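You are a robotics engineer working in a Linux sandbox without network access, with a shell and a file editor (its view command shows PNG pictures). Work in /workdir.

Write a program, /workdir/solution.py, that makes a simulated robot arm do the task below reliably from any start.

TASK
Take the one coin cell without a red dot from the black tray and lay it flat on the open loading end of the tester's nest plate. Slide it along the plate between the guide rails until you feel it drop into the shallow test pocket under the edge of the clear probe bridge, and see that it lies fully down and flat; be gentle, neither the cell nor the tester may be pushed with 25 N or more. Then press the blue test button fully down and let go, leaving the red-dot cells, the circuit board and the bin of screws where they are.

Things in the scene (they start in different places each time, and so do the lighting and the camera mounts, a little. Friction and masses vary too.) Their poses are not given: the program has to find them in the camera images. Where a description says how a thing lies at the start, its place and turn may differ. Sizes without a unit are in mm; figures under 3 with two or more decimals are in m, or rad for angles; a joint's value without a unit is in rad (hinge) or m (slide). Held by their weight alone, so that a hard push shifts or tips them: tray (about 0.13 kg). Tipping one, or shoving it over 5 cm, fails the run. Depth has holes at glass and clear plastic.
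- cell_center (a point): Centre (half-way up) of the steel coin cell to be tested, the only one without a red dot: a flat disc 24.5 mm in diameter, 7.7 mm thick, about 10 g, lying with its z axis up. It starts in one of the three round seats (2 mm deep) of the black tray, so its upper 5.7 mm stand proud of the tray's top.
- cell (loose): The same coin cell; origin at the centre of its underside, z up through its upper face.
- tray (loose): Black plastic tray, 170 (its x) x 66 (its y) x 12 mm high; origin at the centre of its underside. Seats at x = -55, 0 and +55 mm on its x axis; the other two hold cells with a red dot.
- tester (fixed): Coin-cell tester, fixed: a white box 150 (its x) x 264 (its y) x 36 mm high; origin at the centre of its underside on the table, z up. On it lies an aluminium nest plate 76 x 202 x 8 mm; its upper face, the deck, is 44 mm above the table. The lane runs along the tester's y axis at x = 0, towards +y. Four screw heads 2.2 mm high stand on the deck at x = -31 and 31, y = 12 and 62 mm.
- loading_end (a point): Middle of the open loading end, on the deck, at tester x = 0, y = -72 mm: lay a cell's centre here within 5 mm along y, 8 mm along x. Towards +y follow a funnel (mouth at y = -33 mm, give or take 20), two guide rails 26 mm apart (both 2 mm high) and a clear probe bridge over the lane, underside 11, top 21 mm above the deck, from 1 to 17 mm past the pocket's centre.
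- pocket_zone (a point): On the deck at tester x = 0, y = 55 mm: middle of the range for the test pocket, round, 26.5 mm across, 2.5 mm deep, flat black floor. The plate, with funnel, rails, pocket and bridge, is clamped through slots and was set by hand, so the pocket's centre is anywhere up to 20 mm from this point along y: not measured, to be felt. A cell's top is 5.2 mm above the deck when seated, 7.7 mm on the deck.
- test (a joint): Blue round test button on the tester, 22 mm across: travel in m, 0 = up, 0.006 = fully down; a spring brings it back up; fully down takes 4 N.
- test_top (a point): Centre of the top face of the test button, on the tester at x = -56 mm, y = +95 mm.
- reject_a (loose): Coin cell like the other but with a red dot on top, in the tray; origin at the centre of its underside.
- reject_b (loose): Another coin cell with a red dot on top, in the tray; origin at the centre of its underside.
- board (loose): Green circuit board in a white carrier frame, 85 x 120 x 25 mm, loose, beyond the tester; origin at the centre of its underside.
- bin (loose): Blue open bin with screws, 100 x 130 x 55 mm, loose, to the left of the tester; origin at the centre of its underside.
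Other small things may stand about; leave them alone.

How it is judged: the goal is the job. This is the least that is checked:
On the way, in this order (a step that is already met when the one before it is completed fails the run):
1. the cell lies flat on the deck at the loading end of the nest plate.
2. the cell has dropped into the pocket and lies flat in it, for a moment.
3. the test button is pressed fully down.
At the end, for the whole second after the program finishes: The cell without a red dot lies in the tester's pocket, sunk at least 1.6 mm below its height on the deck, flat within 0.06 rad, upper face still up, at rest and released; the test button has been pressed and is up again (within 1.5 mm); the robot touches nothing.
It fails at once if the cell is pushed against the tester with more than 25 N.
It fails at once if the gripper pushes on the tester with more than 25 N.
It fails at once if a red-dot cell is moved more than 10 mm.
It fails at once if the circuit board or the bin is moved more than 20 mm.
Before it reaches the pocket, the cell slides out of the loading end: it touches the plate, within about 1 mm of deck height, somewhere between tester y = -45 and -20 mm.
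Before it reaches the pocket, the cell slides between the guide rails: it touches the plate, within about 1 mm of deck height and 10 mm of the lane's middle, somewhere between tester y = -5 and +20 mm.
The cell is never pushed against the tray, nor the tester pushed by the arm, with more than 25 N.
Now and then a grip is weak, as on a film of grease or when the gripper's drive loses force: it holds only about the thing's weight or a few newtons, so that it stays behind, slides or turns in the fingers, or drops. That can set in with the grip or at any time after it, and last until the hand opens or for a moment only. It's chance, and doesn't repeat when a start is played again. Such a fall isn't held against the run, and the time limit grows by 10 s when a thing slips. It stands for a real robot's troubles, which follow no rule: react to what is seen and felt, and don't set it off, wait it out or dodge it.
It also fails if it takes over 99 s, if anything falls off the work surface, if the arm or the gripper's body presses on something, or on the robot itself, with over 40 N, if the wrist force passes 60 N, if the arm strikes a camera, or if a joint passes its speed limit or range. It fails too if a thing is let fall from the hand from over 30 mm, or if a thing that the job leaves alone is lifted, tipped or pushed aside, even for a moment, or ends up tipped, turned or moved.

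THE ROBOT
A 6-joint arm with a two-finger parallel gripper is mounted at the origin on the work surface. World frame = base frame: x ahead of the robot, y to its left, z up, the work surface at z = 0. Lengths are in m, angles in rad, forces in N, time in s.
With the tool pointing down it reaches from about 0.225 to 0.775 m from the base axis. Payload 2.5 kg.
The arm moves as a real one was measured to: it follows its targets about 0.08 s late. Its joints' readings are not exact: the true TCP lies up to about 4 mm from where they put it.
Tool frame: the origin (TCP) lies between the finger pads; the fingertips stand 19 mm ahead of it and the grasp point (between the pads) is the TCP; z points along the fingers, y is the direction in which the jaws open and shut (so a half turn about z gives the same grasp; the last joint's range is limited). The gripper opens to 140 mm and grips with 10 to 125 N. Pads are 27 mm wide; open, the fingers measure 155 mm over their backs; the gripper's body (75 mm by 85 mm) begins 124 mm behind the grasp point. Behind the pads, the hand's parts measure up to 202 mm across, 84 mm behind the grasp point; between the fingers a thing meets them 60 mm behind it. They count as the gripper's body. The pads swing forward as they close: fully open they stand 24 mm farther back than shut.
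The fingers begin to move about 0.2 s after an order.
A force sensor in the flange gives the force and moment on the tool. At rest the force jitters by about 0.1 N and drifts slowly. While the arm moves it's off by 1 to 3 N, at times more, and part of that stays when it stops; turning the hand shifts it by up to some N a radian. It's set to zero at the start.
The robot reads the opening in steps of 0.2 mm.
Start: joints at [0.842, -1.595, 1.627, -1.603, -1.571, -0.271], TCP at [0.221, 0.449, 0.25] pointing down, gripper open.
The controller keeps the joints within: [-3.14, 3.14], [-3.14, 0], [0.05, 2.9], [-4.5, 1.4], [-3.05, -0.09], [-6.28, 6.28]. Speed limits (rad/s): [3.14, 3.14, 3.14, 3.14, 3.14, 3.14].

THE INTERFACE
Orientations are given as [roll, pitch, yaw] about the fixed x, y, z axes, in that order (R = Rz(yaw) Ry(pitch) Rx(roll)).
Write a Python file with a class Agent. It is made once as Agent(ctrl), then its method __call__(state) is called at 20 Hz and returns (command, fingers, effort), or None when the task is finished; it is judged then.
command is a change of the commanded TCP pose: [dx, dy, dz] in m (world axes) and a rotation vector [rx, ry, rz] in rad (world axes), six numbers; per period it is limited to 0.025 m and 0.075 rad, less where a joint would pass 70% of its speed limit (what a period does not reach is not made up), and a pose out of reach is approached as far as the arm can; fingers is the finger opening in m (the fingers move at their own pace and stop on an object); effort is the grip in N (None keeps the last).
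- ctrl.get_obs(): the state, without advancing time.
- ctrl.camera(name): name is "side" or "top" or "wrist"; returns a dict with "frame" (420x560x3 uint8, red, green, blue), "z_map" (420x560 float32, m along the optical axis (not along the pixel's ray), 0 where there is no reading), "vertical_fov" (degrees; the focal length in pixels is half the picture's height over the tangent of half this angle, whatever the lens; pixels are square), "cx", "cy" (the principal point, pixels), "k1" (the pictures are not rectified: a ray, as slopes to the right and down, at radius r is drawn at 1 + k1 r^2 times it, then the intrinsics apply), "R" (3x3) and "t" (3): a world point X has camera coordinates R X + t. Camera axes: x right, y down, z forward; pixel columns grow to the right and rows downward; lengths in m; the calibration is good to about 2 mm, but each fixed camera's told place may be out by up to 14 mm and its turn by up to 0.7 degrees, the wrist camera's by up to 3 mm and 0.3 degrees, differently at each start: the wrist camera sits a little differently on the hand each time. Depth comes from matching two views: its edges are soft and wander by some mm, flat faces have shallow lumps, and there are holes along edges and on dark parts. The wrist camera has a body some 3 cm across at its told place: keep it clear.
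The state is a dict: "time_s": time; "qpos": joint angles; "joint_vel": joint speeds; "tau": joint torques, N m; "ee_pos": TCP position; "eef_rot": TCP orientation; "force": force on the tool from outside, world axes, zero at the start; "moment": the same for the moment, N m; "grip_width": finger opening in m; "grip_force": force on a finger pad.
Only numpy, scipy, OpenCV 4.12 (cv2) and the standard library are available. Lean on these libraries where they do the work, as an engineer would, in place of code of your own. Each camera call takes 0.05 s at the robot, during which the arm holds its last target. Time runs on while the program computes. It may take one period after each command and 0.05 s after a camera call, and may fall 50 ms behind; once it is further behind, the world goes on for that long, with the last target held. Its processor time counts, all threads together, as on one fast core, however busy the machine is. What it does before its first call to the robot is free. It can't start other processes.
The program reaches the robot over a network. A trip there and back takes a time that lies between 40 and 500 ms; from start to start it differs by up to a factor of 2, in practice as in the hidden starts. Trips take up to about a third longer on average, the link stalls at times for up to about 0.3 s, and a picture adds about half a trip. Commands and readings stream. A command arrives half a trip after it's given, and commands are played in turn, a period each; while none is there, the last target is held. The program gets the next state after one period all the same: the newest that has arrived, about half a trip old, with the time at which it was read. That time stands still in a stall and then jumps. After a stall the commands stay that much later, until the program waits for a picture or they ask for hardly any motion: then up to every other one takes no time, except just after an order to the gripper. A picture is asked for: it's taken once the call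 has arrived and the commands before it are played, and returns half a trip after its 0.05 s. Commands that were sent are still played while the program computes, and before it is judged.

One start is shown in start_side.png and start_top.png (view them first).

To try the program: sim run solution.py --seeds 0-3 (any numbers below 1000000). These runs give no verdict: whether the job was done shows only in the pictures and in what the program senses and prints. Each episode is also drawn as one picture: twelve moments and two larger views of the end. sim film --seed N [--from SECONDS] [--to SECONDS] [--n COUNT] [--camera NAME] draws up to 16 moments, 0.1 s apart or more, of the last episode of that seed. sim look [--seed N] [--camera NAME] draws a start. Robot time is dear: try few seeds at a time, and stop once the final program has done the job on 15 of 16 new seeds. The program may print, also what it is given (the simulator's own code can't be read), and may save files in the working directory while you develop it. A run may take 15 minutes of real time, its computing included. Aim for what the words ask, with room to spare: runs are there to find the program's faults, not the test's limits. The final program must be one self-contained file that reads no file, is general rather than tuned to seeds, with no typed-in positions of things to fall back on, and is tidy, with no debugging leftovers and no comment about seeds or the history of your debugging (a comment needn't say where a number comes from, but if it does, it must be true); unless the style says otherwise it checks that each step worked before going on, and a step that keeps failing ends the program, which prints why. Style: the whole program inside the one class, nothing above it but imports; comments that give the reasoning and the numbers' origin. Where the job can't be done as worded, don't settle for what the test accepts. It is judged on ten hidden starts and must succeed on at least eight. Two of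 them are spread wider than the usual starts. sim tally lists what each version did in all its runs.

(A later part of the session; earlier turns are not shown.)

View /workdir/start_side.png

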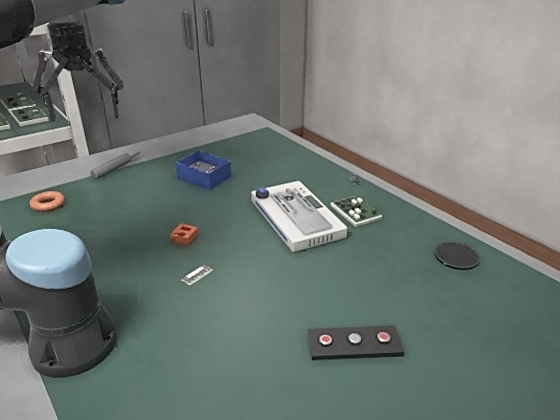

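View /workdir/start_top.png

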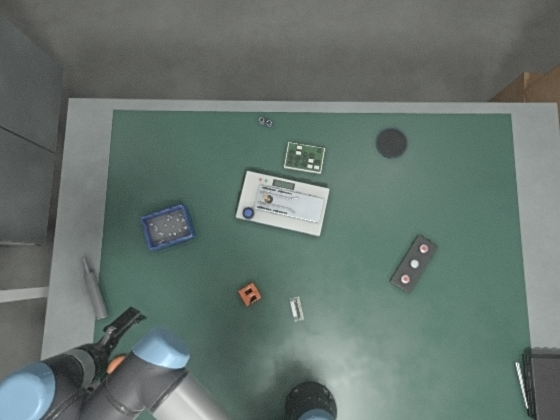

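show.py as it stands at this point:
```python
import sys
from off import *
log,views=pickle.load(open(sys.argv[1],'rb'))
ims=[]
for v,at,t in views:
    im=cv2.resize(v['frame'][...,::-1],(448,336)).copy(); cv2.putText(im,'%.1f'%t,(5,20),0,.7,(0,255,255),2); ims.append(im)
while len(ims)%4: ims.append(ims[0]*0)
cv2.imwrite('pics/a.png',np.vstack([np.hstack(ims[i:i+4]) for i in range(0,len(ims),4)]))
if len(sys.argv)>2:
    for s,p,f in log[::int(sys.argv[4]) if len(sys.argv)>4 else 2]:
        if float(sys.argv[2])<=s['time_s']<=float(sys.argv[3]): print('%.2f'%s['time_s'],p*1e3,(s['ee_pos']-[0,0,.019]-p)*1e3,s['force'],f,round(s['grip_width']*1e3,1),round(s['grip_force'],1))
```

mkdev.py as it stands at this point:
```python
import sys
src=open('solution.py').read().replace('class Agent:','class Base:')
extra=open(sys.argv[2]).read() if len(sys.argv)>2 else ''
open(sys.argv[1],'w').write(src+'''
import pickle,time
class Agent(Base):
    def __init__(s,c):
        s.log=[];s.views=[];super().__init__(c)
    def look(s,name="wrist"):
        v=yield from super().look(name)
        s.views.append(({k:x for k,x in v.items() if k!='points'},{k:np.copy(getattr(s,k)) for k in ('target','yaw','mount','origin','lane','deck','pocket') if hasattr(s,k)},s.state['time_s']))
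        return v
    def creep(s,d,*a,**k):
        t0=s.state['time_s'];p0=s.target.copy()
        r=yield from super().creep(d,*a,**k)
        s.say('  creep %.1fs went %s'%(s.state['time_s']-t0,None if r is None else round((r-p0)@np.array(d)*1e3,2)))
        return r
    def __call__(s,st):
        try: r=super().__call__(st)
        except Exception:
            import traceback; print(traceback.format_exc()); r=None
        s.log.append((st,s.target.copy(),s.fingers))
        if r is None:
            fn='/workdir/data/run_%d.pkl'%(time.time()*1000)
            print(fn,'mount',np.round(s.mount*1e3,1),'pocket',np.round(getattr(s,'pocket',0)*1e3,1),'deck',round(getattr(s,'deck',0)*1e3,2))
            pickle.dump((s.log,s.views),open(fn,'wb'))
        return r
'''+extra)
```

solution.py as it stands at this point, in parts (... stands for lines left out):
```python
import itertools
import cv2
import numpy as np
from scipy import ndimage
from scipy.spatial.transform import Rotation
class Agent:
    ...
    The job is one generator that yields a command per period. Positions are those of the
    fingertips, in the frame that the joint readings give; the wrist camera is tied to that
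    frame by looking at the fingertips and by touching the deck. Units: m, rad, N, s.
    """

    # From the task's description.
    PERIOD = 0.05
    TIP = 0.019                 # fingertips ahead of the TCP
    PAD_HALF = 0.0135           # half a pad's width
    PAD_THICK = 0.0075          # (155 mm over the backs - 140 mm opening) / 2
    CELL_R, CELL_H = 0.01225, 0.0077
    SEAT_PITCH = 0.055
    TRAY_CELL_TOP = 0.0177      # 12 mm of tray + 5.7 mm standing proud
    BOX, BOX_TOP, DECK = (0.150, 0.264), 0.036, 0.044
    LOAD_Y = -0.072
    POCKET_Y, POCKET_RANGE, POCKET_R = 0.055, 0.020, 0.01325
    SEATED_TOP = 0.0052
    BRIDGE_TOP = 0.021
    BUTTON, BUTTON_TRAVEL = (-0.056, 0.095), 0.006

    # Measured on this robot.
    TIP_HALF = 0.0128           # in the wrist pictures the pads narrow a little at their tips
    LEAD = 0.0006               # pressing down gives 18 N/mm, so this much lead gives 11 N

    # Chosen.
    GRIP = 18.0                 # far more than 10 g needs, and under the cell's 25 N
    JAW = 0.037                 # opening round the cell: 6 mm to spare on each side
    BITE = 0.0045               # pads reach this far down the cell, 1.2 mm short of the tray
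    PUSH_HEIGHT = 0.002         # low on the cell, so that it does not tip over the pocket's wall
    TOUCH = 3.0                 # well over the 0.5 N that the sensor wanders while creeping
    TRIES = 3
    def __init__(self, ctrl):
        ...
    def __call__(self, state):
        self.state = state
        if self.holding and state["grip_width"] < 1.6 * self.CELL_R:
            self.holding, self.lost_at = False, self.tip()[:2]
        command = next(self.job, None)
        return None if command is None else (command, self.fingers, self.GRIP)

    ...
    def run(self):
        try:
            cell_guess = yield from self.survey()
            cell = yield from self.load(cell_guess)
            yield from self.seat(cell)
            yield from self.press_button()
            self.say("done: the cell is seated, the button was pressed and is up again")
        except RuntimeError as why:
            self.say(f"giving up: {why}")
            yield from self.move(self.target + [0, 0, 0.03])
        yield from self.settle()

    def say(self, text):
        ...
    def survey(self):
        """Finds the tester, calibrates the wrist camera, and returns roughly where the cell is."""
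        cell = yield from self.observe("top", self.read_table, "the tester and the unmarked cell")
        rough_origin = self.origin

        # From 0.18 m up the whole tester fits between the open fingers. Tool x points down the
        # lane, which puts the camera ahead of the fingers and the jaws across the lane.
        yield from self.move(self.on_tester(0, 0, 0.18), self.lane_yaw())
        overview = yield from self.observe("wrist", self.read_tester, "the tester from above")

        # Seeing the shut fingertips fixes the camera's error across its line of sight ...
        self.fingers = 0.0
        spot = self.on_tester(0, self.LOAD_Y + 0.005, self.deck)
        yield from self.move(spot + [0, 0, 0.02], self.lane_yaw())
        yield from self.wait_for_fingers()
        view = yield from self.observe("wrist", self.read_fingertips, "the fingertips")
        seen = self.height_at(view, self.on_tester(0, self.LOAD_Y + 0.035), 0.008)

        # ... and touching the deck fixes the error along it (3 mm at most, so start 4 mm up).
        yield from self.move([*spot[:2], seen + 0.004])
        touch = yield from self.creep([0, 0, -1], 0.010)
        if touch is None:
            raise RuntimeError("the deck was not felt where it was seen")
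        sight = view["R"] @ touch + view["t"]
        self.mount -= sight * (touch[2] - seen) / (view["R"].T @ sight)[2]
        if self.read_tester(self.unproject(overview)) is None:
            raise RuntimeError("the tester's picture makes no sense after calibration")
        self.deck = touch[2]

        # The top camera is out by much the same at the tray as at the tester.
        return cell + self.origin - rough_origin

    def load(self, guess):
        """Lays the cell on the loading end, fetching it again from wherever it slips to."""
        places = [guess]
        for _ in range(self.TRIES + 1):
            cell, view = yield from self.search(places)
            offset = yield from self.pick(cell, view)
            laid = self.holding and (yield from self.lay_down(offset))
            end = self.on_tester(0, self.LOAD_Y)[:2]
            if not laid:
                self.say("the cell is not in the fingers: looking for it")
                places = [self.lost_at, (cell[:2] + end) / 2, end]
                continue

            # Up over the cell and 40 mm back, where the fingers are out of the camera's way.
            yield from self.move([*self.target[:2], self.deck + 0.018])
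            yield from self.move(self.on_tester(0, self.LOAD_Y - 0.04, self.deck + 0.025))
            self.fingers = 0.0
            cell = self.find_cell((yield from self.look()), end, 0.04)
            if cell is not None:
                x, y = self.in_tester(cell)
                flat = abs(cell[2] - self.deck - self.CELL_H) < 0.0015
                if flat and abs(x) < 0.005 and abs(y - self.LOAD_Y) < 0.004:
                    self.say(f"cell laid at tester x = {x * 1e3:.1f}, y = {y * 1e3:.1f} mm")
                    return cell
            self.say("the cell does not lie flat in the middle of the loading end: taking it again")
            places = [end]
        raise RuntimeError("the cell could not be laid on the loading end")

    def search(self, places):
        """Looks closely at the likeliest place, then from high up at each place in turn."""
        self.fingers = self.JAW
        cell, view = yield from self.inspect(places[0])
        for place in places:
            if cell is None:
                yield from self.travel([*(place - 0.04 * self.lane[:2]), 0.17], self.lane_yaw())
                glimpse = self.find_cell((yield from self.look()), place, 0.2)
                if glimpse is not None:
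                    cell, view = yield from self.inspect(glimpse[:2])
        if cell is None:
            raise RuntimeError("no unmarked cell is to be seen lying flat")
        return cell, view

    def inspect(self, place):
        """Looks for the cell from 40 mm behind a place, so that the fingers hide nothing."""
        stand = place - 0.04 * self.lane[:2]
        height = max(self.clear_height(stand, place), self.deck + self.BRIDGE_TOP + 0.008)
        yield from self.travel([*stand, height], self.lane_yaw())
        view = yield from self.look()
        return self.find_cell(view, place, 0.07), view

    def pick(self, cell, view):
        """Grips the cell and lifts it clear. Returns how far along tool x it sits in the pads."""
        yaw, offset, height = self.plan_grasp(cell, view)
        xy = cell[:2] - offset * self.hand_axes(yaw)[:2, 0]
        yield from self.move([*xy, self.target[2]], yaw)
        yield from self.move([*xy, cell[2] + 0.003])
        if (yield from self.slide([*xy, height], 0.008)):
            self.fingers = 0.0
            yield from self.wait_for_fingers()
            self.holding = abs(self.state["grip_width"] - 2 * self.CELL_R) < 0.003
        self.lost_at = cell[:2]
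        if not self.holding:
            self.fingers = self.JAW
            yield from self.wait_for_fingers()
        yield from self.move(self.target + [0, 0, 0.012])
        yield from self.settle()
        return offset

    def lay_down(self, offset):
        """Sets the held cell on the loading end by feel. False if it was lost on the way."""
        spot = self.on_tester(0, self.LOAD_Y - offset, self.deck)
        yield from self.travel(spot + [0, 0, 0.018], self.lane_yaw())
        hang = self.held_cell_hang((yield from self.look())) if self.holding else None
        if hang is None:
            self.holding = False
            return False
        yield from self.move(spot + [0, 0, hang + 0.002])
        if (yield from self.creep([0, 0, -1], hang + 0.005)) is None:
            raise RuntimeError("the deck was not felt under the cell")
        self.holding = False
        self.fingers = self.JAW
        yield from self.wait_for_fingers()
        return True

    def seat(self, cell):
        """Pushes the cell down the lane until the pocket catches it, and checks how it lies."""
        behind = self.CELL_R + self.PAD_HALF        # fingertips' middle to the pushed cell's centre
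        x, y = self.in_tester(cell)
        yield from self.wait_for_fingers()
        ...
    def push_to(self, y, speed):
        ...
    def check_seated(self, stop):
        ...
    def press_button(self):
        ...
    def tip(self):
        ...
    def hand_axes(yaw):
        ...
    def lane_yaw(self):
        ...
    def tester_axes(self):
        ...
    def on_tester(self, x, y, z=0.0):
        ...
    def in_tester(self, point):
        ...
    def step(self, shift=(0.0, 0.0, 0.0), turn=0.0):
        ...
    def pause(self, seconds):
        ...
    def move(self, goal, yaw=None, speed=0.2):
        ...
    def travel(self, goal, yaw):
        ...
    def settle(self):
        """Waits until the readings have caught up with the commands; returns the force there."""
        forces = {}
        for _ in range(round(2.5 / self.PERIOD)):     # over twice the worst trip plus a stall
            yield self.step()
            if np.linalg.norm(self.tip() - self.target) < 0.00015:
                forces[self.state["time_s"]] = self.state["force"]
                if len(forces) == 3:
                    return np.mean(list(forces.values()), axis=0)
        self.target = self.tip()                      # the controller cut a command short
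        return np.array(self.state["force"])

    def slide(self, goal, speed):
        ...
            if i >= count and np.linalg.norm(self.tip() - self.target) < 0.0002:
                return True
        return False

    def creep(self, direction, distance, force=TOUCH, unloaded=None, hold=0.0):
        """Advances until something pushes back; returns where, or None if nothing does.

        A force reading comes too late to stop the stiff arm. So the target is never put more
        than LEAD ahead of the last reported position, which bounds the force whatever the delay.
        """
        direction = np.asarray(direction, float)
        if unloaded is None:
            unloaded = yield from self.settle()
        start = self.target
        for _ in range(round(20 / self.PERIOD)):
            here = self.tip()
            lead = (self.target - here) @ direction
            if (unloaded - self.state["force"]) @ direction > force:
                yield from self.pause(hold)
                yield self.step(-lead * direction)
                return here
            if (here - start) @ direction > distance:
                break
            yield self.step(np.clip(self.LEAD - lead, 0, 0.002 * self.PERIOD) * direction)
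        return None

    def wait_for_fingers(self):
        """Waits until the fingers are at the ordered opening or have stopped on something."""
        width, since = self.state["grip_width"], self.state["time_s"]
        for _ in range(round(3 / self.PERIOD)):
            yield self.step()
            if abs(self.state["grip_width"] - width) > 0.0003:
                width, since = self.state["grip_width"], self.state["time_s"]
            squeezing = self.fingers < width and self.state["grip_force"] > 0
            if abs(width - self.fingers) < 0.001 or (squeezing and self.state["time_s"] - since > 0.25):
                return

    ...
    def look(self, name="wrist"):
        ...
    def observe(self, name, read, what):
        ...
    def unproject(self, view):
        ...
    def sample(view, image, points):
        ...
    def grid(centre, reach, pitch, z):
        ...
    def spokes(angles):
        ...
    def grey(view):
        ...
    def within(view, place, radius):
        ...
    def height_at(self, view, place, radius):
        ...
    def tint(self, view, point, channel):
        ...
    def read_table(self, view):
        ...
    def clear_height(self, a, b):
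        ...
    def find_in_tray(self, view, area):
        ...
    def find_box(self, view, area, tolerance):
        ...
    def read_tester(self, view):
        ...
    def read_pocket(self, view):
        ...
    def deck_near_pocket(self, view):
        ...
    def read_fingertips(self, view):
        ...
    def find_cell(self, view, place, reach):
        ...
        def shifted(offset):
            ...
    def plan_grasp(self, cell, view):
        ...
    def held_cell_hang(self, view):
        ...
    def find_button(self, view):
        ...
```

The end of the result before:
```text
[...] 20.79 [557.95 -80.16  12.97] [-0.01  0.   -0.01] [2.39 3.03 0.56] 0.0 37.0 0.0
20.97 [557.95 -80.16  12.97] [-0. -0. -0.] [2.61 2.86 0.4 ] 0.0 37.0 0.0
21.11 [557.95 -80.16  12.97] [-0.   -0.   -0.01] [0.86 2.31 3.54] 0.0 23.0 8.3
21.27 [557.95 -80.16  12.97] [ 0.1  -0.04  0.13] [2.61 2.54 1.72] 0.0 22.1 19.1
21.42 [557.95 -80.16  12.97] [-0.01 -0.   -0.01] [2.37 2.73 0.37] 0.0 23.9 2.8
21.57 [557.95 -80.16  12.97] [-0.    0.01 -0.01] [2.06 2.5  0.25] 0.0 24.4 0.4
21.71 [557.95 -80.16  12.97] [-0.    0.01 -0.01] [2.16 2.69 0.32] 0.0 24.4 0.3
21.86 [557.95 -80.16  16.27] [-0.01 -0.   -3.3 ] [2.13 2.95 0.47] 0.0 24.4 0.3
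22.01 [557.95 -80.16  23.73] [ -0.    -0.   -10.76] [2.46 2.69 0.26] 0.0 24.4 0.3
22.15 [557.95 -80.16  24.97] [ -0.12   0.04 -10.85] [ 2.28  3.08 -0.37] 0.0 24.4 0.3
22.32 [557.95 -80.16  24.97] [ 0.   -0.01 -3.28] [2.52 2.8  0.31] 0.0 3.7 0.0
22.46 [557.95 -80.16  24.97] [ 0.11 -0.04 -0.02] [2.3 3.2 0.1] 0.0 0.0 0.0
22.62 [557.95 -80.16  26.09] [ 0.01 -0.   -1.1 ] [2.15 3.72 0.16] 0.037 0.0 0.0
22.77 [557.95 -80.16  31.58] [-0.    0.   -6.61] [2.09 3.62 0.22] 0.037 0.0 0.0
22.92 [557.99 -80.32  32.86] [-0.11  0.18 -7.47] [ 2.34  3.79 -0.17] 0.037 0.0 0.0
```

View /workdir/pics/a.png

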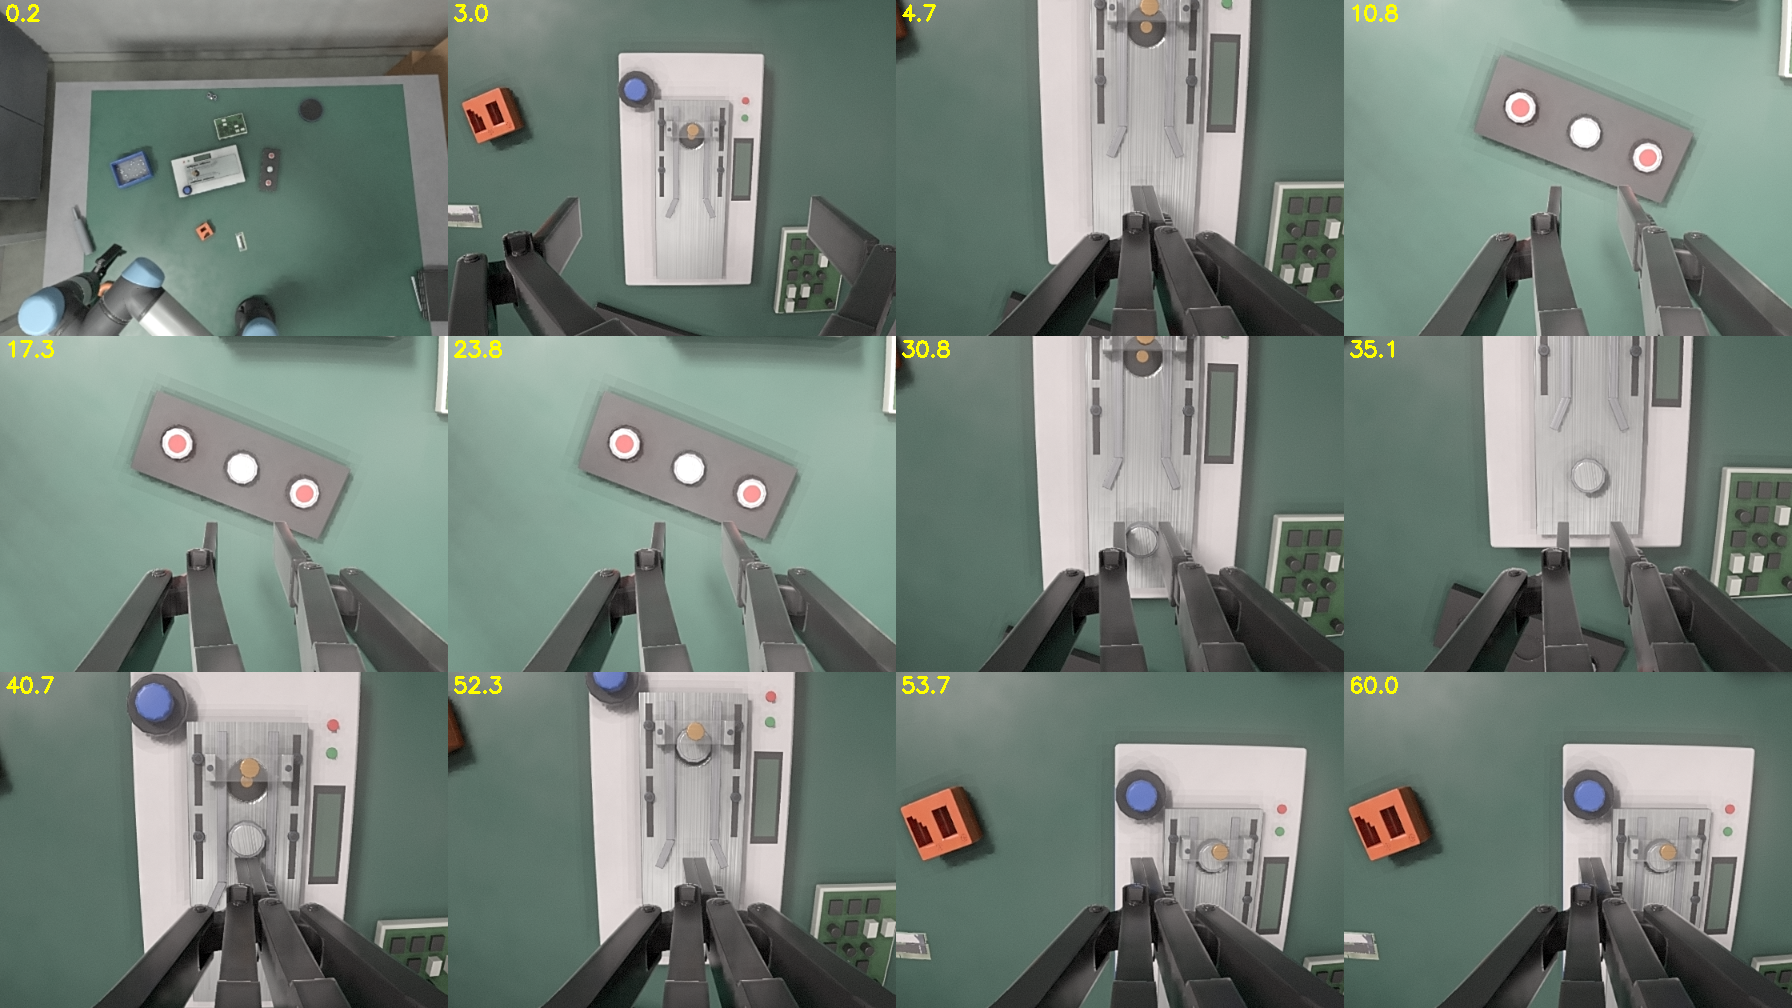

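```bash
cd /workdir; python3 show.py data/run_1799215715092.pkl 27.3 34.5 3; echo; python3 show.py data/run_1799215715092.pkl 42 48 2; echo;  python3 show.py data/run_1799215715092.pkl 54.5 59.5 3
```

```text
27.33 [557.46 -80.42  12.98] [-0.  0. -0.] [ 2.28  2.95 -0.04] 0.0 37.0 0.0
27.48 [557.46 -80.42  12.98] [-0.  0. -0.] [2.39 3.34 0.18] 0.0 37.0 0.0
27.64 [557.46 -80.42  12.98] [ 0.02 -0.    0.01] [1.45 3.64 4.64] 0.0 22.1 20.4
27.77 [557.46 -80.42  12.98] [ 0.1  -0.04  0.12] [2.09 3.21 1.57] 0.0 22.1 19.1
27.94 [557.46 -80.42  13.17] [ 0.09 -0.04 -0.07] [2.3  3.47 1.62] 0.0 22.1 19.1
28.09 [557.46 -80.42  18.98] [ 0.1  -0.04 -5.87] [2.04 3.2  1.64] 0.0 22.1 19.1
28.24 [557.46 -80.42  24.79] [  0.07  -0.03 -11.64] [2.37 3.11 0.1 ] 0.0 22.1 19.0
28.35 [557.46 -80.42  24.98] [ -0.14   0.04 -10.08] [ 2.89  2.98 -0.62] 0.0 22.1 18.9
28.54 [557.46 -80.42  24.98] [ 0.09 -0.03 -1.38] [2.24 2.61 0.22] 0.0 22.1 18.9
28.68 [557.46 -80.42  24.98] [ 0.06 -0.02  0.04] [ 2.21  3.78 -0.73] 0.0 22.1 18.9
28.83 [557.46 -80.42  29.88] [-0.   0.  -4.9] [ 2.36  3.44 -0.78] 0.0 22.1 18.9
28.99 [557.46 -80.42  47.19] [ -0.01  -0.   -22.22] [ 2.33  3.46 -0.73] 0.0 22.1 18.9
29.12 [557.46 -80.42  61.26] [ -0.16   0.06 -34.97] [ 2.86  3.9  -1.89] 0.0 22.1 18.9
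29.28 [557.47 -80.22  62.97] [ -0.17  -0.15 -22.63] [ 1.72  3.48 -0.7 ] 0.0 22.1 18.9
29.44 [558.23 -70.36  62.97] [ -0.6  -10.12  -4.93] [2.09 3.7  0.29] 0.0 22.1 18.9
29.58 [560.61 -39.57  62.97] [ -2.99 -40.86   0.02] [2.64 3.24 0.28] 0.0 22.1 18.9
29.73 [564.16   6.44  62.97] [ -6.3  -81.84  -0.01] [ 2.04  2.58 -0.36] 0.0 22.1 18.9
29.89 [567.71  52.44  62.97] [  -7.85 -102.8    -0.05] [ 3.34  2.4  -0.07] 0.0 22.1 18.9
30.04 [570.08  83.23  62.97] [ -6.89 -91.27  -0.02] [2.9  3.24 0.34] 0.0 22.1 18.9
30.19 [570.84  93.09  62.97] [ -4.01 -53.88   0.02] [ 1.17  4.45 -0.94] 0.0 22.1 18.9
30.32 [570.86  93.29  62.43] [ -1.57 -20.87   0.56] [ 2.9   4.45 -0.07] 0.0 22.1 18.9
30.48 [570.86  93.29  61.26] [-0.26 -2.54  1.7 ] [2.99 4.74 0.13] 0.0 22.1 18.9
30.63 [570.86  93.29  61.26] [-0.01  0.09  1.51] [2.67 3.2  0.01] 0.0 22.1 18.9
30.79 [570.86  93.29  61.06] [-0.04  0.01  0.35] [2.21 3.43 0.12] 0.0 22.1 18.9
31.30 [570.86  93.29  55.09] [-0.01  0.    6.16] [2.58 3.37 0.04] 0.0 22.1 18.9
31.45 [570.86  93.29  49.11] [ 0.02 -0.   11.99] [2.12 3.41 0.5 ] 0.0 22.1 18.9
31.61 [570.86  93.29  48.91] [0.04 0.   7.23] [1.78 3.4  0.29] 0.0 22.1 18.9
31.76 [570.86  93.29  48.91] [-0.11  0.01  0.76] [ 2.26  3.7  -0.51] 0.0 22.1 18.9
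31.89 [570.86  93.29  48.91] [-0.05 -0.01 -0.06] [ 1.82  3.64 -0.03] 0.0 22.1 18.9
32.05 [570.86  93.29  48.61] [-0.01  0.01  0.28] [ 1.78  3.61 -0.04] 0.0 22.1 18.9
32.19 [570.86  93.29  48.31] [-0.01  0.    0.58] [1.88 3.5  0.06] 0.0 22.1 18.9
32.36 [570.86  93.29  48.06] [-0.   -0.    0.59] [1.5  3.67 0.35] 0.0 22.1 18.9
32.50 [570.86  93.29  47.77] [-0.01  0.    0.6 ] [1.69 3.69 0.08] 0.0 22.1 18.9
32.62 [570.86  93.29  47.56] [-0.01  0.01  0.6 ] [1.55 3.67 0.18] 0.0 22.1 18.9
32.81 [570.86  93.29  47.27] [-0.01  0.01  0.55] [1.79 3.82 0.29] 0.0 22.1 18.9
32.96 [570.86  93.29  46.97] [-0.02  0.    0.59] [1.63 3.67 0.24] 0.0 22.1 18.9
33.11 [570.86  93.29  46.72] [-0.01  0.    0.59] [1.59 3.42 0.4 ] 0.0 22.1 18.9
33.26 [570.86  93.29  46.47] [ 0.03 -0.01  0.6 ] [1.41 3.44 2.05] 0.0 22.1 19.1
33.40 [570.86  93.29  47.03] [ 0.14 -0.   -0.01] [0.77 3.34 3.98] 0.037 22.1 19.2
33.55 [570.86  93.29  47.03] [ 0.27 -0.01 -0.09] [0.59 3.82 6.35] 0.037 22.1 19.4
33.68 [570.86  93.29  47.03] [ 0.14 -0.    0.06] [1.69 3.2  0.78] 0.037 22.1 19.0
33.84 [570.86  93.29  47.03] [ 0.05 -0.    0.06] [1.55 3.67 0.23] 0.037 24.4 0.5
34.01 [570.86  93.29  50.95] [-0.   -0.   -3.92] [1.7  3.25 0.11] 0.037 37.0 0.0
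34.15 [570.86  93.29  59.79] [ -0.    -0.   -12.76] [1.72 3.4  0.02] 0.037 37.0 0.0
34.31 [570.9   93.09  61.3 ] [ -0.2    0.2  -11.99] [ 1.44  2.76 -0.55] 0.037 37.0 0.0
34.45 [572.73  85.11  62.73] [-1.85  8.18 -5.35] [2.38 3.44 0.34] 0.037 37.0 0.0

42.00 [555.32 164.4   45.25] [ 1.3  -5.91  0.01] [2.47 3.55 0.61] 0.0 0.0 0.0
42.08 [554.94 166.13  45.25] [ 1.38 -6.24  0.01] [2.16 3.09 0.44] 0.0 0.0 0.0
42.19 [554.56 167.85  45.25] [ 1.34 -6.1   0.  ] [2.18 2.86 0.68] 0.0 0.0 0.0
42.30 [554.18 169.58  45.25] [ 1.31 -5.96  0.01] [2.6  3.02 0.28] 0.0 0.0 0.0
42.40 [553.8  171.31  45.24] [ 1.31 -5.96  0.01] [2.04 3.03 0.4 ] 0.0 0.0 0.0
42.49 [553.42 173.04  45.24] [ 1.34 -6.11  0.01] [ 2.28  3.17 -0.2 ] 0.0 0.0 0.0
42.60 [553.04 174.76  45.24] [ 1.31 -5.96  0.  ] [ 1.98  3.42 -0.04] 0.0 0.0 0.0
42.69 [552.66 176.49  45.24] [ 1.34 -6.1   0.  ] [2.05 3.24 0.  ] 0.0 0.0 0.0
42.79 [552.28 178.22  45.24] [ 1.35 -6.11  0.01] [ 1.94  2.34 -0.57] 0.0 0.0 0.0
42.90 [551.9  179.94  45.24] [ 1.32 -5.96  0.01] [ 1.82  3.05 -0.44] 0.0 0.0 0.0
43.00 [551.52 181.67  45.24] [ 1.3  -5.96 -0.  ] [2.21 2.72 0.08] 0.0 0.0 0.0
43.09 [551.33 182.54  45.24] [ 1.16 -5.25  0.01] [1.9  3.2  0.08] 0.0 0.0 0.0
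43.20 [551.33 182.54  45.24] [ 0.74 -3.37 -0.  ] [ 2.19  3.72 -0.09] 0.0 0.0 0.0
43.30 [551.33 182.54  45.24] [ 0.36 -1.64  0.  ] [2.17 3.91 0.05] 0.0 0.0 0.0
43.40 [551.33 182.54  45.24] [ 0.04 -0.2  -0.  ] [ 1.86  3.25 -0.01] 0.0 0.0 0.0
43.50 [551.33 182.54  45.24] [-0.01  0.01 -0.  ] [ 2.58  3.21 -0.02] 0.0 0.0 0.0
43.60 [551.31 182.63  45.24] [ 0.02 -0.09 -0.  ] [ 2.6   3.22 -0.15] 0.0 0.0 0.0
43.69 [551.26 182.83  45.24] [ 0.07 -0.29 -0.  ] [ 2.48  3.15 -0.21] 0.0 0.0 0.0
43.78 [551.22 183.02  45.24] [ 0.11 -0.49  0.  ] [ 2.64  3.6  -0.12] 0.0 0.0 0.0
43.88 [551.19 183.14  45.24] [ 0.13 -0.59 -0.  ] [ 2.6   3.27 -0.25] 0.0 0.0 0.0
44.00 [551.15 183.32  45.24] [ 0.14 -0.58  0.  ] [2.3  3.07 0.02] 0.0 0.0 0.0
44.10 [551.11 183.52  45.24] [ 0.13 -0.58 -0.  ] [2.29 2.97 0.09] 0.0 0.0 0.0
44.19 [551.07 183.68  45.24] [ 0.13 -0.59 -0.  ] [2.32 3.08 0.38] 0.0 0.0 0.0
44.27 [551.05 183.77  45.24] [ 0.13 -0.59  0.  ] [2.12 3.17 0.03] 0.0 0.0 0.0
44.40 [551.   183.96  45.24] [ 0.12 -0.54 -0.01] [2.23 3.35 0.12] 0.0 0.0 0.0
44.48 [550.96 184.16  45.24] [ 0.13 -0.59 -0.  ] [ 2.42  3.4  -0.02] 0.0 0.0 0.0
44.60 [550.92 184.32  45.24] [ 0.13 -0.59 -0.  ] [ 2.54  3.39 -0.36] 0.0 0.0 0.0
44.68 [550.9  184.43  45.24] [ 0.13 -0.59 -0.  ] [ 2.47  2.99 -0.46] 0.0 0.0 0.0
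44.79 [550.85 184.63  45.24] [ 0.13 -0.57 -0.  ] [ 2.43  2.92 -0.55] 0.0 0.0 0.0
44.90 [550.81 184.82  45.24] [ 0.13 -0.56  0.  ] [ 2.46  2.91 -0.2 ] 0.0 0.0 0.0
45.00 [550.77 184.96  45.24] [ 0.13 -0.59  0.  ] [ 2.64  2.86 -0.31] 0.0 0.0 0.0
45.10 [550.74 185.13  45.24] [ 0.13 -0.58 -0.01] [ 2.13  2.82 -0.47] 0.0 0.0 0.0
45.20 [550.69 185.32  45.24] [ 0.13 -0.59 -0.  ] [ 2.26  3.11 -0.02] 0.0 0.0 0.0
45.29 [550.65 185.49  45.24] [ 0.13 -0.59 -0.01] [2.44 3.12 0.21] 0.0 0.0 0.0
45.40 [550.62 185.64  45.24] [ 0.13 -0.59 -0.  ] [2.45 2.75 0.01] 0.0 0.0 0.0
45.50 [550.58 185.8   45.24] [ 0.13 -0.57 -0.  ] [ 2.56  2.84 -0.15] 0.0 0.0 0.0
45.60 [550.54 185.99  45.24] [ 0.12 -0.59 -0.01] [ 2.46  2.89 -0.31] 0.0 0.0 0.0
45.70 [550.5  186.16  45.24] [ 0.13 -0.58  0.  ] [2.33 2.57 0.04] 0.0 0.0 0.0
45.77 [550.47 186.27  45.24] [ 0.13 -0.59 -0.  ] [ 2.44  2.89 -0.03] 0.0 0.0 0.0
45.90 [550.43 186.47  45.24] [ 0.12 -0.55 -0.  ] [ 2.36  2.86 -0.06] 0.0 0.0 0.0
46.00 [550.38 186.66  45.24] [ 0.13 -0.57  0.  ] [ 2.05  3.   -0.03] 0.0 0.0 0.0
46.10 [550.35 186.81  45.24] [ 0.13 -0.59 -0.  ] [ 2.34  3.07 -0.31] 0.0 0.0 0.0
46.17 [550.33 186.92  45.24] [ 0.13 -0.59 -0.  ] [ 1.82  2.79 -0.42] 0.0 0.0 0.0
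46.30 [550.28 187.11  45.24] [ 0.13 -0.56  0.  ] [ 2.07  2.48 -0.15] 0.0 0.0 0.2
46.40 [550.26 187.23  45.24] [ 0.14 -0.58  0.01] [2.23 2.15 0.13] 0.0 0.0 0.4
46.49 [550.24 187.29  45.24] [ 0.15 -0.58  0.03] [2.  1.7 0.4] 0.0 0.0 0.6
46.60 [550.22 187.38  45.24] [ 0.17 -0.58  0.03] [2.41 0.91 0.31] 0.0 0.0 0.9
46.70 [550.21 187.45  45.24] [ 0.19 -0.57  0.06] [2.35 0.22 0.57] 0.0 0.0 1.2
46.80 [550.33 186.91  45.24] [0.06 0.01 0.07] [2.78 0.11 0.57] 0.0 0.0 1.3
46.88 [550.49 186.29  45.26] [-0.1   0.66  0.05] [ 2.74 -0.35  0.3 ] 0.0 0.0 1.4
46.98 [550.81 185.08  45.3 ] [-0.42  1.9   0.03] [ 2.7  -0.21  0.75] 0.0 0.0 1.6
47.09 [550.84 184.97  45.47] [-0.4   1.87 -0.14] [2.95 0.36 0.54] 0.0 0.0 1.3
47.20 [550.84 184.97  47.93] [-0.37  1.52 -2.64] [1.92 2.36 0.06] 0.0 0.0 0.2
47.30 [550.84 184.97  51.4 ] [-0.16  0.6  -6.12] [ 1.75  2.72 -0.25] 0.0 0.0 0.0
47.40 [550.84 184.97  52.44] [-0.02  0.03 -7.09] [ 1.93  2.84 -0.15] 0.0 0.0 0.0
47.50 [550.52 186.38  52.44] [ 0.23 -1.43 -5.81] [2.47 2.99 0.11] 0.0 0.0 0.0
47.60 [549.43 191.13  52.44] [ 1.39 -6.17 -2.56] [2.52 3.   0.48] 0.0 0.0 0.0
47.70 [548.66 194.49  52.44] [ 2.28 -9.51 -0.28] [2.46 3.28 0.17] 0.0 0.0 0.0
47.80 [548.61 194.72  52.44] [ 2.16 -9.14  0.04] [2.82 3.02 0.25] 0.0 0.0 0.0
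47.89 [548.61 194.72  52.44] [ 1.43 -6.19  0.01] [2.74 3.52 0.5 ] 0.0 0.0 0.0
47.98 [548.61 194.72  52.44] [ 0.56 -2.43  0.  ] [2.67 3.92 0.21] 0.0 0.0 0.0

54.51 [480.56 240.27  66.19] [  8.71 -40.96  10.89] [2.17 2.6  0.79] 0.0 0.0 0.0
54.67 [479.68 244.45  65.08] [  6.11 -28.56   7.54] [ 2.43  2.56 -0.04] 0.0 0.0 0.0
54.83 [479.68 244.45  65.08] [ 1.96 -9.41  2.48] [2.17 3.11 0.46] 0.0 0.0 0.0
54.98 [479.68 244.45  65.08] [-0.   -0.44  0.08] [ 2.23  4.25 -0.56] 0.0 0.0 0.0
55.12 [479.68 244.45  65.05] [-0.04  0.04  0.  ] [ 2.55  3.77 -0.09] 0.0 0.0 0.0
55.28 [479.68 244.45  63.84] [-0.01  0.    1.24] [ 2.42  3.84 -0.04] 0.0 0.0 0.0
55.43 [479.68 244.45  60.47] [-0.   0.   4.6] [2.49 3.71 0.  ] 0.0 0.0 0.0
55.57 [479.68 244.45  56.38] [0.03 0.01 8.17] [2.74 4.09 0.19] 0.0 0.0 0.0
55.73 [479.68 244.45  53.66] [0.03 0.01 8.16] [2.04 3.28 0.09] 0.0 0.0 0.0
55.88 [479.68 244.45  53.08] [-0.01 -0.    4.5 ] [1.73 3.71 0.24] 0.0 0.0 0.0
56.00 [479.68 244.45  53.08] [ 0.   -0.    1.87] [1.87 3.24 2.44] 0.0 0.0 1.0
56.18 [479.68 244.45  52.88] [0.02 0.   0.39] [1.07 3.57 3.08] 0.0 0.0 1.4
56.33 [479.68 244.45  52.62] [0.02 0.   0.6 ] [0.98 3.63 3.4 ] 0.0 0.0 1.4
56.48 [479.68 244.45  52.53] [0.03 0.   0.6 ] [0.97 3.18 3.5 ] 0.0 0.0 1.4
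56.62 [479.68 244.45  52.25] [0.02 0.   0.6 ] [1.12 3.34 3.26] 0.0 0.0 1.5
56.77 [479.68 244.45  52.14] [0.02 0.   0.6 ] [1.28 3.4  3.41] 0.0 0.0 1.5
56.92 [479.68 244.45  51.91] [ 0.03 -0.    0.6 ] [0.84 3.28 3.62] 0.0 0.0 1.6
57.05 [479.68 244.45  51.76] [ 0.03 -0.    0.6 ] [0.92 3.05 3.42] 0.0 0.0 1.6
57.21 [479.68 244.45  51.59] [0.03 0.   0.6 ] [0.6  3.62 3.61] 0.0 0.0 1.7
57.35 [479.68 244.45  51.39] [0.02 0.01 0.6 ] [0.73 3.55 3.45] 0.0 0.0 1.7
57.53 [479.68 244.45  51.21] [0.03 0.   0.6 ] [0.8  3.76 3.9 ] 0.0 0.0 1.7
57.67 [479.68 244.45  51.02] [0.03 0.   0.6 ] [0.99 3.62 4.03] 0.0 0.0 1.8
57.82 [479.68 244.45  50.86] [ 0.03 -0.    0.6 ] [1.1  3.46 4.25] 0.0 0.0 1.8
57.97 [479.68 244.45  50.7 ] [0.03 0.   0.6 ] [0.89 3.83 4.62] 0.0 0.0 1.9
58.12 [479.68 244.45  50.53] [0.04 0.   0.6 ] [0.5  3.62 4.84] 0.0 0.0 2.0
58.27 [479.68 244.45  50.46] [0.06 0.   0.6 ] [-0.36  3.34  6.98] 0.0 0.0 3.1
58.42 [479.68 244.45  50.46] [0.08 0.01 0.54] [-1.43  2.96  9.39] 0.0 0.0 4.4
58.58 [479.68 244.45  50.46] [0.09 0.01 0.51] [-1.91  2.88 10.27] 0.0 0.0 4.9
58.73 [479.68 244.45  52.48] [ 0.09  0.01 -1.52] [-1.67  2.98 10.28] 0.0 0.0 4.9
58.88 [479.68 244.45  61.21] [  0.09   0.01 -10.24] [-2.    2.83 10.14] 0.0 0.0 4.9
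59.03 [479.68 244.45  65.08] [ -0.02  -0.01 -13.28] [0.94 3.35 3.08] 0.0 0.0 1.7
59.17 [480.56 240.27  66.19] [-0.91  4.17 -8.26] [2.59 3.63 0.01] 0.0 0.0 0.0
59.33 [484.16 223.2   70.71] [-4.33 21.28 -6.02] [2.44 3.53 0.53] 0.0 0.0 0.0
59.48 [488.33 203.43  75.95] [ -8.23  38.9  -10.31] [ 2.61  4.65 -0.2 ] 0.0 0.0 0.0
```

```bash
cd /workdir; cat > ed.py <<'E'
s=open('solution.py').read()
def rep(a,b):
    global s
    assert s.count(a)==1,a
    s=s.replace(a,b)
def between(a,b,new):
    global s
    i=s.index(a); j=s.index(b,i)
    s=s[:i]+new+s[j:]
def save(): open('solution.py','w').write(s)
E
python3 - <<'E'
from ed import *
rep('''    LEAD = 0.0006               # pressing down gives 18 N/mm, so this much lead gives 11 N
''','''    STIFF_DOWN = 18000          # N/m between target and reading when pressing down
    STIFF_ALONG = 6500          # and when pushing along the lane
    HELD_WIDTH = (0.019, 0.027)  # the fingers flex: a held cell reads 22.1 to 24.4 mm
''')
rep('''    TRIES = 3
''','''    TRIES = 3
    FETCHES = 7                 # slips come by chance; about this many fetches fit in the time
''')
rep('''    TIP = 0.019 ''','''    REACH = (0.225, 0.775)
    TIP = 0.019 ''')
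rep('< 1.6 * self.CELL_R','< self.HELD_WIDTH[0]')
rep('''        # The top camera is out by much the same at the tray as at the tester.
''','''        # The top camera is out by much the same elsewhere as at the tester.
        self.obstacles[:, :2] += self.origin - rough_origin
''')
between('    def load(','    def seat(','''    def load(self, guess):
        """Lays the cell on the loading end, fetching it again from wherever it slips to."""
        end = self.on_tester(0, self.LOAD_Y)[:2]
        cell, view = yield from self.search([guess])
        for _ in range(self.FETCHES):
            offset = yield from self.pick(cell, view)
            if self.holding and (yield from self.lay_down(offset)):
                places = [end]
            else:
                self.say("the cell is not in the fingers: looking for it")
                places = [self.lost_at, (cell[:2] + end) / 2, self.origin]
            cell, view = yield from self.search(places)
            x, y = self.in_tester(cell)
            flat = abs(cell[2] - self.deck - self.CELL_H) < 0.0015
            if flat and abs(x) < 0.005 and abs(y - self.LOAD_Y) < 0.0035:     # 8 and 5 mm are allowed
                self.say(f"cell laid at tester x = {x * 1e3:.1f}, y = {y * 1e3:.1f} mm")
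                return cell
        raise RuntimeError("the cell could not be laid on the loading end")

    def search(self, places):
        """Looks closely at the likeliest place, then from high up at each place in turn."""
        self.fingers = self.JAW
        cell, view = yield from self.inspect(places[0])
        for place in places:
            if cell is None:
                glimpse, _ = yield from self.inspect(place, 0.17, 0.2)
                if glimpse is not None:
                    cell, view = yield from self.inspect(glimpse[:2])
        if cell is None:
            raise RuntimeError("no unmarked cell is to be seen lying flat")
        return cell, view

    def inspect(self, place, height=DECK + BRIDGE_TOP + 0.008, reach=0.07):
        """Looks for the cell from 40 mm behind a place, so that the fingers hide nothing."""
        stand = place - 0.04 * self.lane[:2]
        radius = np.linalg.norm(stand)
        stand *= np.clip(radius, self.REACH[0] + 0.02, self.REACH[1] - 0.02) / radius
        yield from self.travel([*stand, max(height, self.clear_height(stand, place))], self.lane_yaw())
        view = yield from self.look()
        return self.find_cell(view, place, reach), view

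    def pick(self, cell, view):
        """Grips the cell and lifts it clear. Returns how far along tool x it sits in the pads."""
        yaw, offset, height = self.plan_grasp(cell, view)
        xy = cell[:2] - offset * self.hand_axes(yaw)[:2, 0]
        self.lost_at = cell[:2]
        yield from self.travel([*xy, self.target[2]], yaw)
        yield from self.move([*xy, cell[2] + 0.003])
        if (yield from self.slide([*xy, height], 0.008)):
            yield from self.grip()
        yield from self.move(self.target + [0, 0, 0.012])
        yield from self.settle()
        return offset

    def grip(self):
        """Closes on the cell; lets go and tries again if the width or the pad force is wrong."""
        for _ in range(self.TRIES):
            yield from self.set_fingers(0.0)
            width, force = self.state["grip_width"], self.state["grip_force"]
            self.holding = self.HELD_WIDTH[0] < width < self.HELD_WIDTH[1] and force > self.GRIP / 2
            if self.holding:
                return
            self.say(f"poor grip ({width * 1e3:.1f} mm, {force:.1f} N): letting go")
            yield from self.set_fingers(self.JAW)

    def lay_down(self, offset):
        """Sets the held cell on the loading end by feel. False if it was lost on the way."""
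        spot = self.on_tester(self.pocket[0], self.LOAD_Y - offset, self.deck)
        hover = spot + [0, 0, 0.018]
        yield from self.travel(hover, self.lane_yaw())
        hang = self.held_cell_hang((yield from self.look())) if self.holding else None
        if hang is not None:
            # Should the cell drop now, the fingers shut above it: so creep from over its top.
            start = max(hang + 0.002, self.CELL_H + 0.001)
            yield from self.move(spot + [0, 0, start])
            if (yield from self.creep([0, 0, -1], start + 0.002)) is None:
                raise RuntimeError("the deck was not felt under the cell")
        laid, self.holding = self.holding and hang is not None, False
        if laid:
            yield from self.set_fingers(self.JAW)
        yield from self.move(hover)
        return laid

''')
rep('''        self.fingers = 0.0
        spot = self.on_tester(0, self.LOAD_Y + 0.005''','''        self.fingers = 0.0
        spot = self.on_tester(0, self.LOAD_Y + 0.005''')
rep('''        yield from self.wait_for_fingers()
        view =''','''        yield from self.set_fingers(0.0)
        view =''')
rep('''        yield from self.wait_for_fingers()
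        yield from self.move(self.on_tester(x, y - behind - 0.005, self.deck + self.PUSH_HEIGHT))
''','''        start = self.on_tester(x, y - behind - 0.005, self.deck)
        self.fingers = 0.0
        yield from self.move(start + [0, 0, 0.014])
        yield from self.set_fingers(0.0)
        yield from self.move(start + [0, 0, self.PUSH_HEIGHT])
''')
rep('''    def wait_for_fingers(self):
        """Waits until the fingers are at the ordered opening or have stopped on something."""
''','''    def set_fingers(self, opening):
        """Orders an opening and waits until the fingers are there or have stopped on something."""
        self.fingers = opening
''')
rep('squeezing = self.fingers < width','squeezing = opening < width')
rep('abs(width - self.fingers) < 0.001','abs(width - opening) < 0.001')
rep('''        self.target = self.tip()                      # the controller cut a command short
        return np.array(self.state["force"])
''','''        raise RuntimeError("the arm does not get to its target: it is blocked or out of reach")
''')
rep('''            yield from self.move(self.target + [0, 0, 0.03])
        yield from self.settle()
''','''            yield from self.move(self.target + [0, 0, 0.02])
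''')
rep('''        A force reading comes too late to stop the stiff arm. So the target is never put more
        than LEAD ahead of the last reported position, which bounds the force whatever the delay.
''','''        A force reading comes too late to stop the stiff arm. So the target leads the last reported
        position by no more than would give 8 N over the force sought, whatever the link's delay.
''')
rep('''        start = self.target
        for _ in range(round(20''','''        most_lead = (force + 8) / (self.STIFF_DOWN if direction[2] else self.STIFF_ALONG)
        start = self.target
        for _ in range(round(20''')
rep('self.LEAD - lead','most_lead - lead')
save()
E
python3 mkdev.py dev.py; sim run dev.py --seeds 2-5
```

```text
seed 2: ran (57.08 s, 0.2 s of it while the program computed)
  peaks (forces smoothed over 0.04 s; joint_speed as a share of its limit): {'wrist_N': 12.33, 'joint_speed': 0.27}
  printed:
    [  7.8 s]   creep 2.2s went 3.11
    [ 14.9 s] poor grip (24.4 mm, 0.8 N): letting go
    [ 17.0 s] the cell is not in the fingers: looking for it
    [ 30.1 s]   creep 3.4s went 5.14
    [ 32.1 s] cell laid at tester x = 0.1, y = -71.5 mm
    [ 43.5 s]   creep 2.5s went 3.75
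    [ 47.4 s]   creep 2.9s went 3.93
    [ 48.6 s] cell's top above the deck: felt 5.3, seen 5.3 mm
    [ 54.1 s]   creep 2.1s went 2.24
    [ 55.4 s] button stopped 6.2 mm down
    [ 55.4 s] done: the cell is seated, the button was pressed and is up again
    /workdir/data/run_1799215921302.pkl mount [0.1 2.2 1.5] pocket [-0.3 59.8] deck 43.16
seed 3: ran (51.92 s, 0.17 s of it while the program computed)
  peaks (forces smoothed over 0.04 s; joint_speed as a share of its limit): {'wrist_N': 13.01, 'joint_speed': 0.33}
  printed:
    [  8.6 s]   creep 2.6s went 2.58
    [ 23.8 s]   creep 4.2s went 5.3
    [ 25.8 s] cell laid at tester x = -0.5, y = -71.7 mm
    [ 36.9 s]   creep 2.5s went 3.49
    [ 41.4 s]   creep 3.5s went 4.02
    [ 42.6 s] cell's top above the deck: felt 5.2, seen 5.1 mm
    [ 48.8 s]   creep 2.2s went 2.04
    [ 50.1 s] button stopped 6.0 mm down
    [ 50.1 s] done: the cell is seated, the button was pressed and is up again
    /workdir/data/run_1799215907380.pkl mount [-0.5  0.7  1.6] pocket [ 0.6 40.3] deck 43.26
seed 4: ran (49.24 s, 0.18 s of it while the program computed)
  peaks (forces smoothed over 0.04 s; joint_speed as a share of its limit): {'wrist_N': 11.61, 'joint_speed': 0.27}
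  printed:
    [  7.2 s]   creep 1.3s went 0.96
    [ 21.0 s]   creep 3.7s went 5.09
    [ 23.0 s] cell laid at tester x = 0.2, y = -74.3 mm
    [ 34.8 s]   creep 2.4s went 3.42
    [ 39.1 s]   creep 3.4s went 3.96
    [ 40.4 s] cell's top above the deck: felt 5.2, seen 5.2 mm
    [ 46.2 s]   creep 2.1s went 1.84
    [ 47.5 s] button stopped 5.8 mm down
    [ 47.5 s] done: the cell is seated, the button was pressed and is up again
    /workdir/data/run_1799215907245.pkl mount [-0.6 -1.1  2.9] pocket [ 0.9 61.9] deck 43.29
seed 5: ran (47.74 s, 0.13 s of it while the program computed)
  peaks (forces smoothed over 0.04 s; joint_speed as a share of its limit): {'wrist_N': 15.64, 'joint_speed': 0.34}
  printed:
    [  7.0 s]   creep 1.4s went 1.54
    [ 13.7 s] poor grip (24.4 mm, 0.4 N): letting go
    [ 22.1 s]   creep 3.4s went 5.28
    [ 24.1 s] cell laid at tester x = -0.6, y = -71.6 mm
    [ 34.3 s]   creep 2.2s went 3.15
    [ 38.2 s]   creep 2.9s went 4.0
    [ 39.4 s] cell's top above the deck: felt 5.2, seen 5.1 mm
    [ 44.8 s]   creep 1.9s went 1.99
    [ 46.1 s] button stopped 6.0 mm down
    [ 46.1 s] done: the cell is seated, the button was pressed and is up again
    /workdir/data/run_1799215905162.pkl mount [ 0.4 -2.   2.1] pocket [ 0.6 40. ] deck 42.99
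seed 2 drawn, picture: /workdir/pics/film_14_2.png
seed 3 drawn, picture: /workdir/pics/film_14_3.png
seed 4 drawn, picture: /workdir/pics/film_14_4.png
seed 5 drawn, picture: /workdir/pics/film_14_5.png
4 run
```

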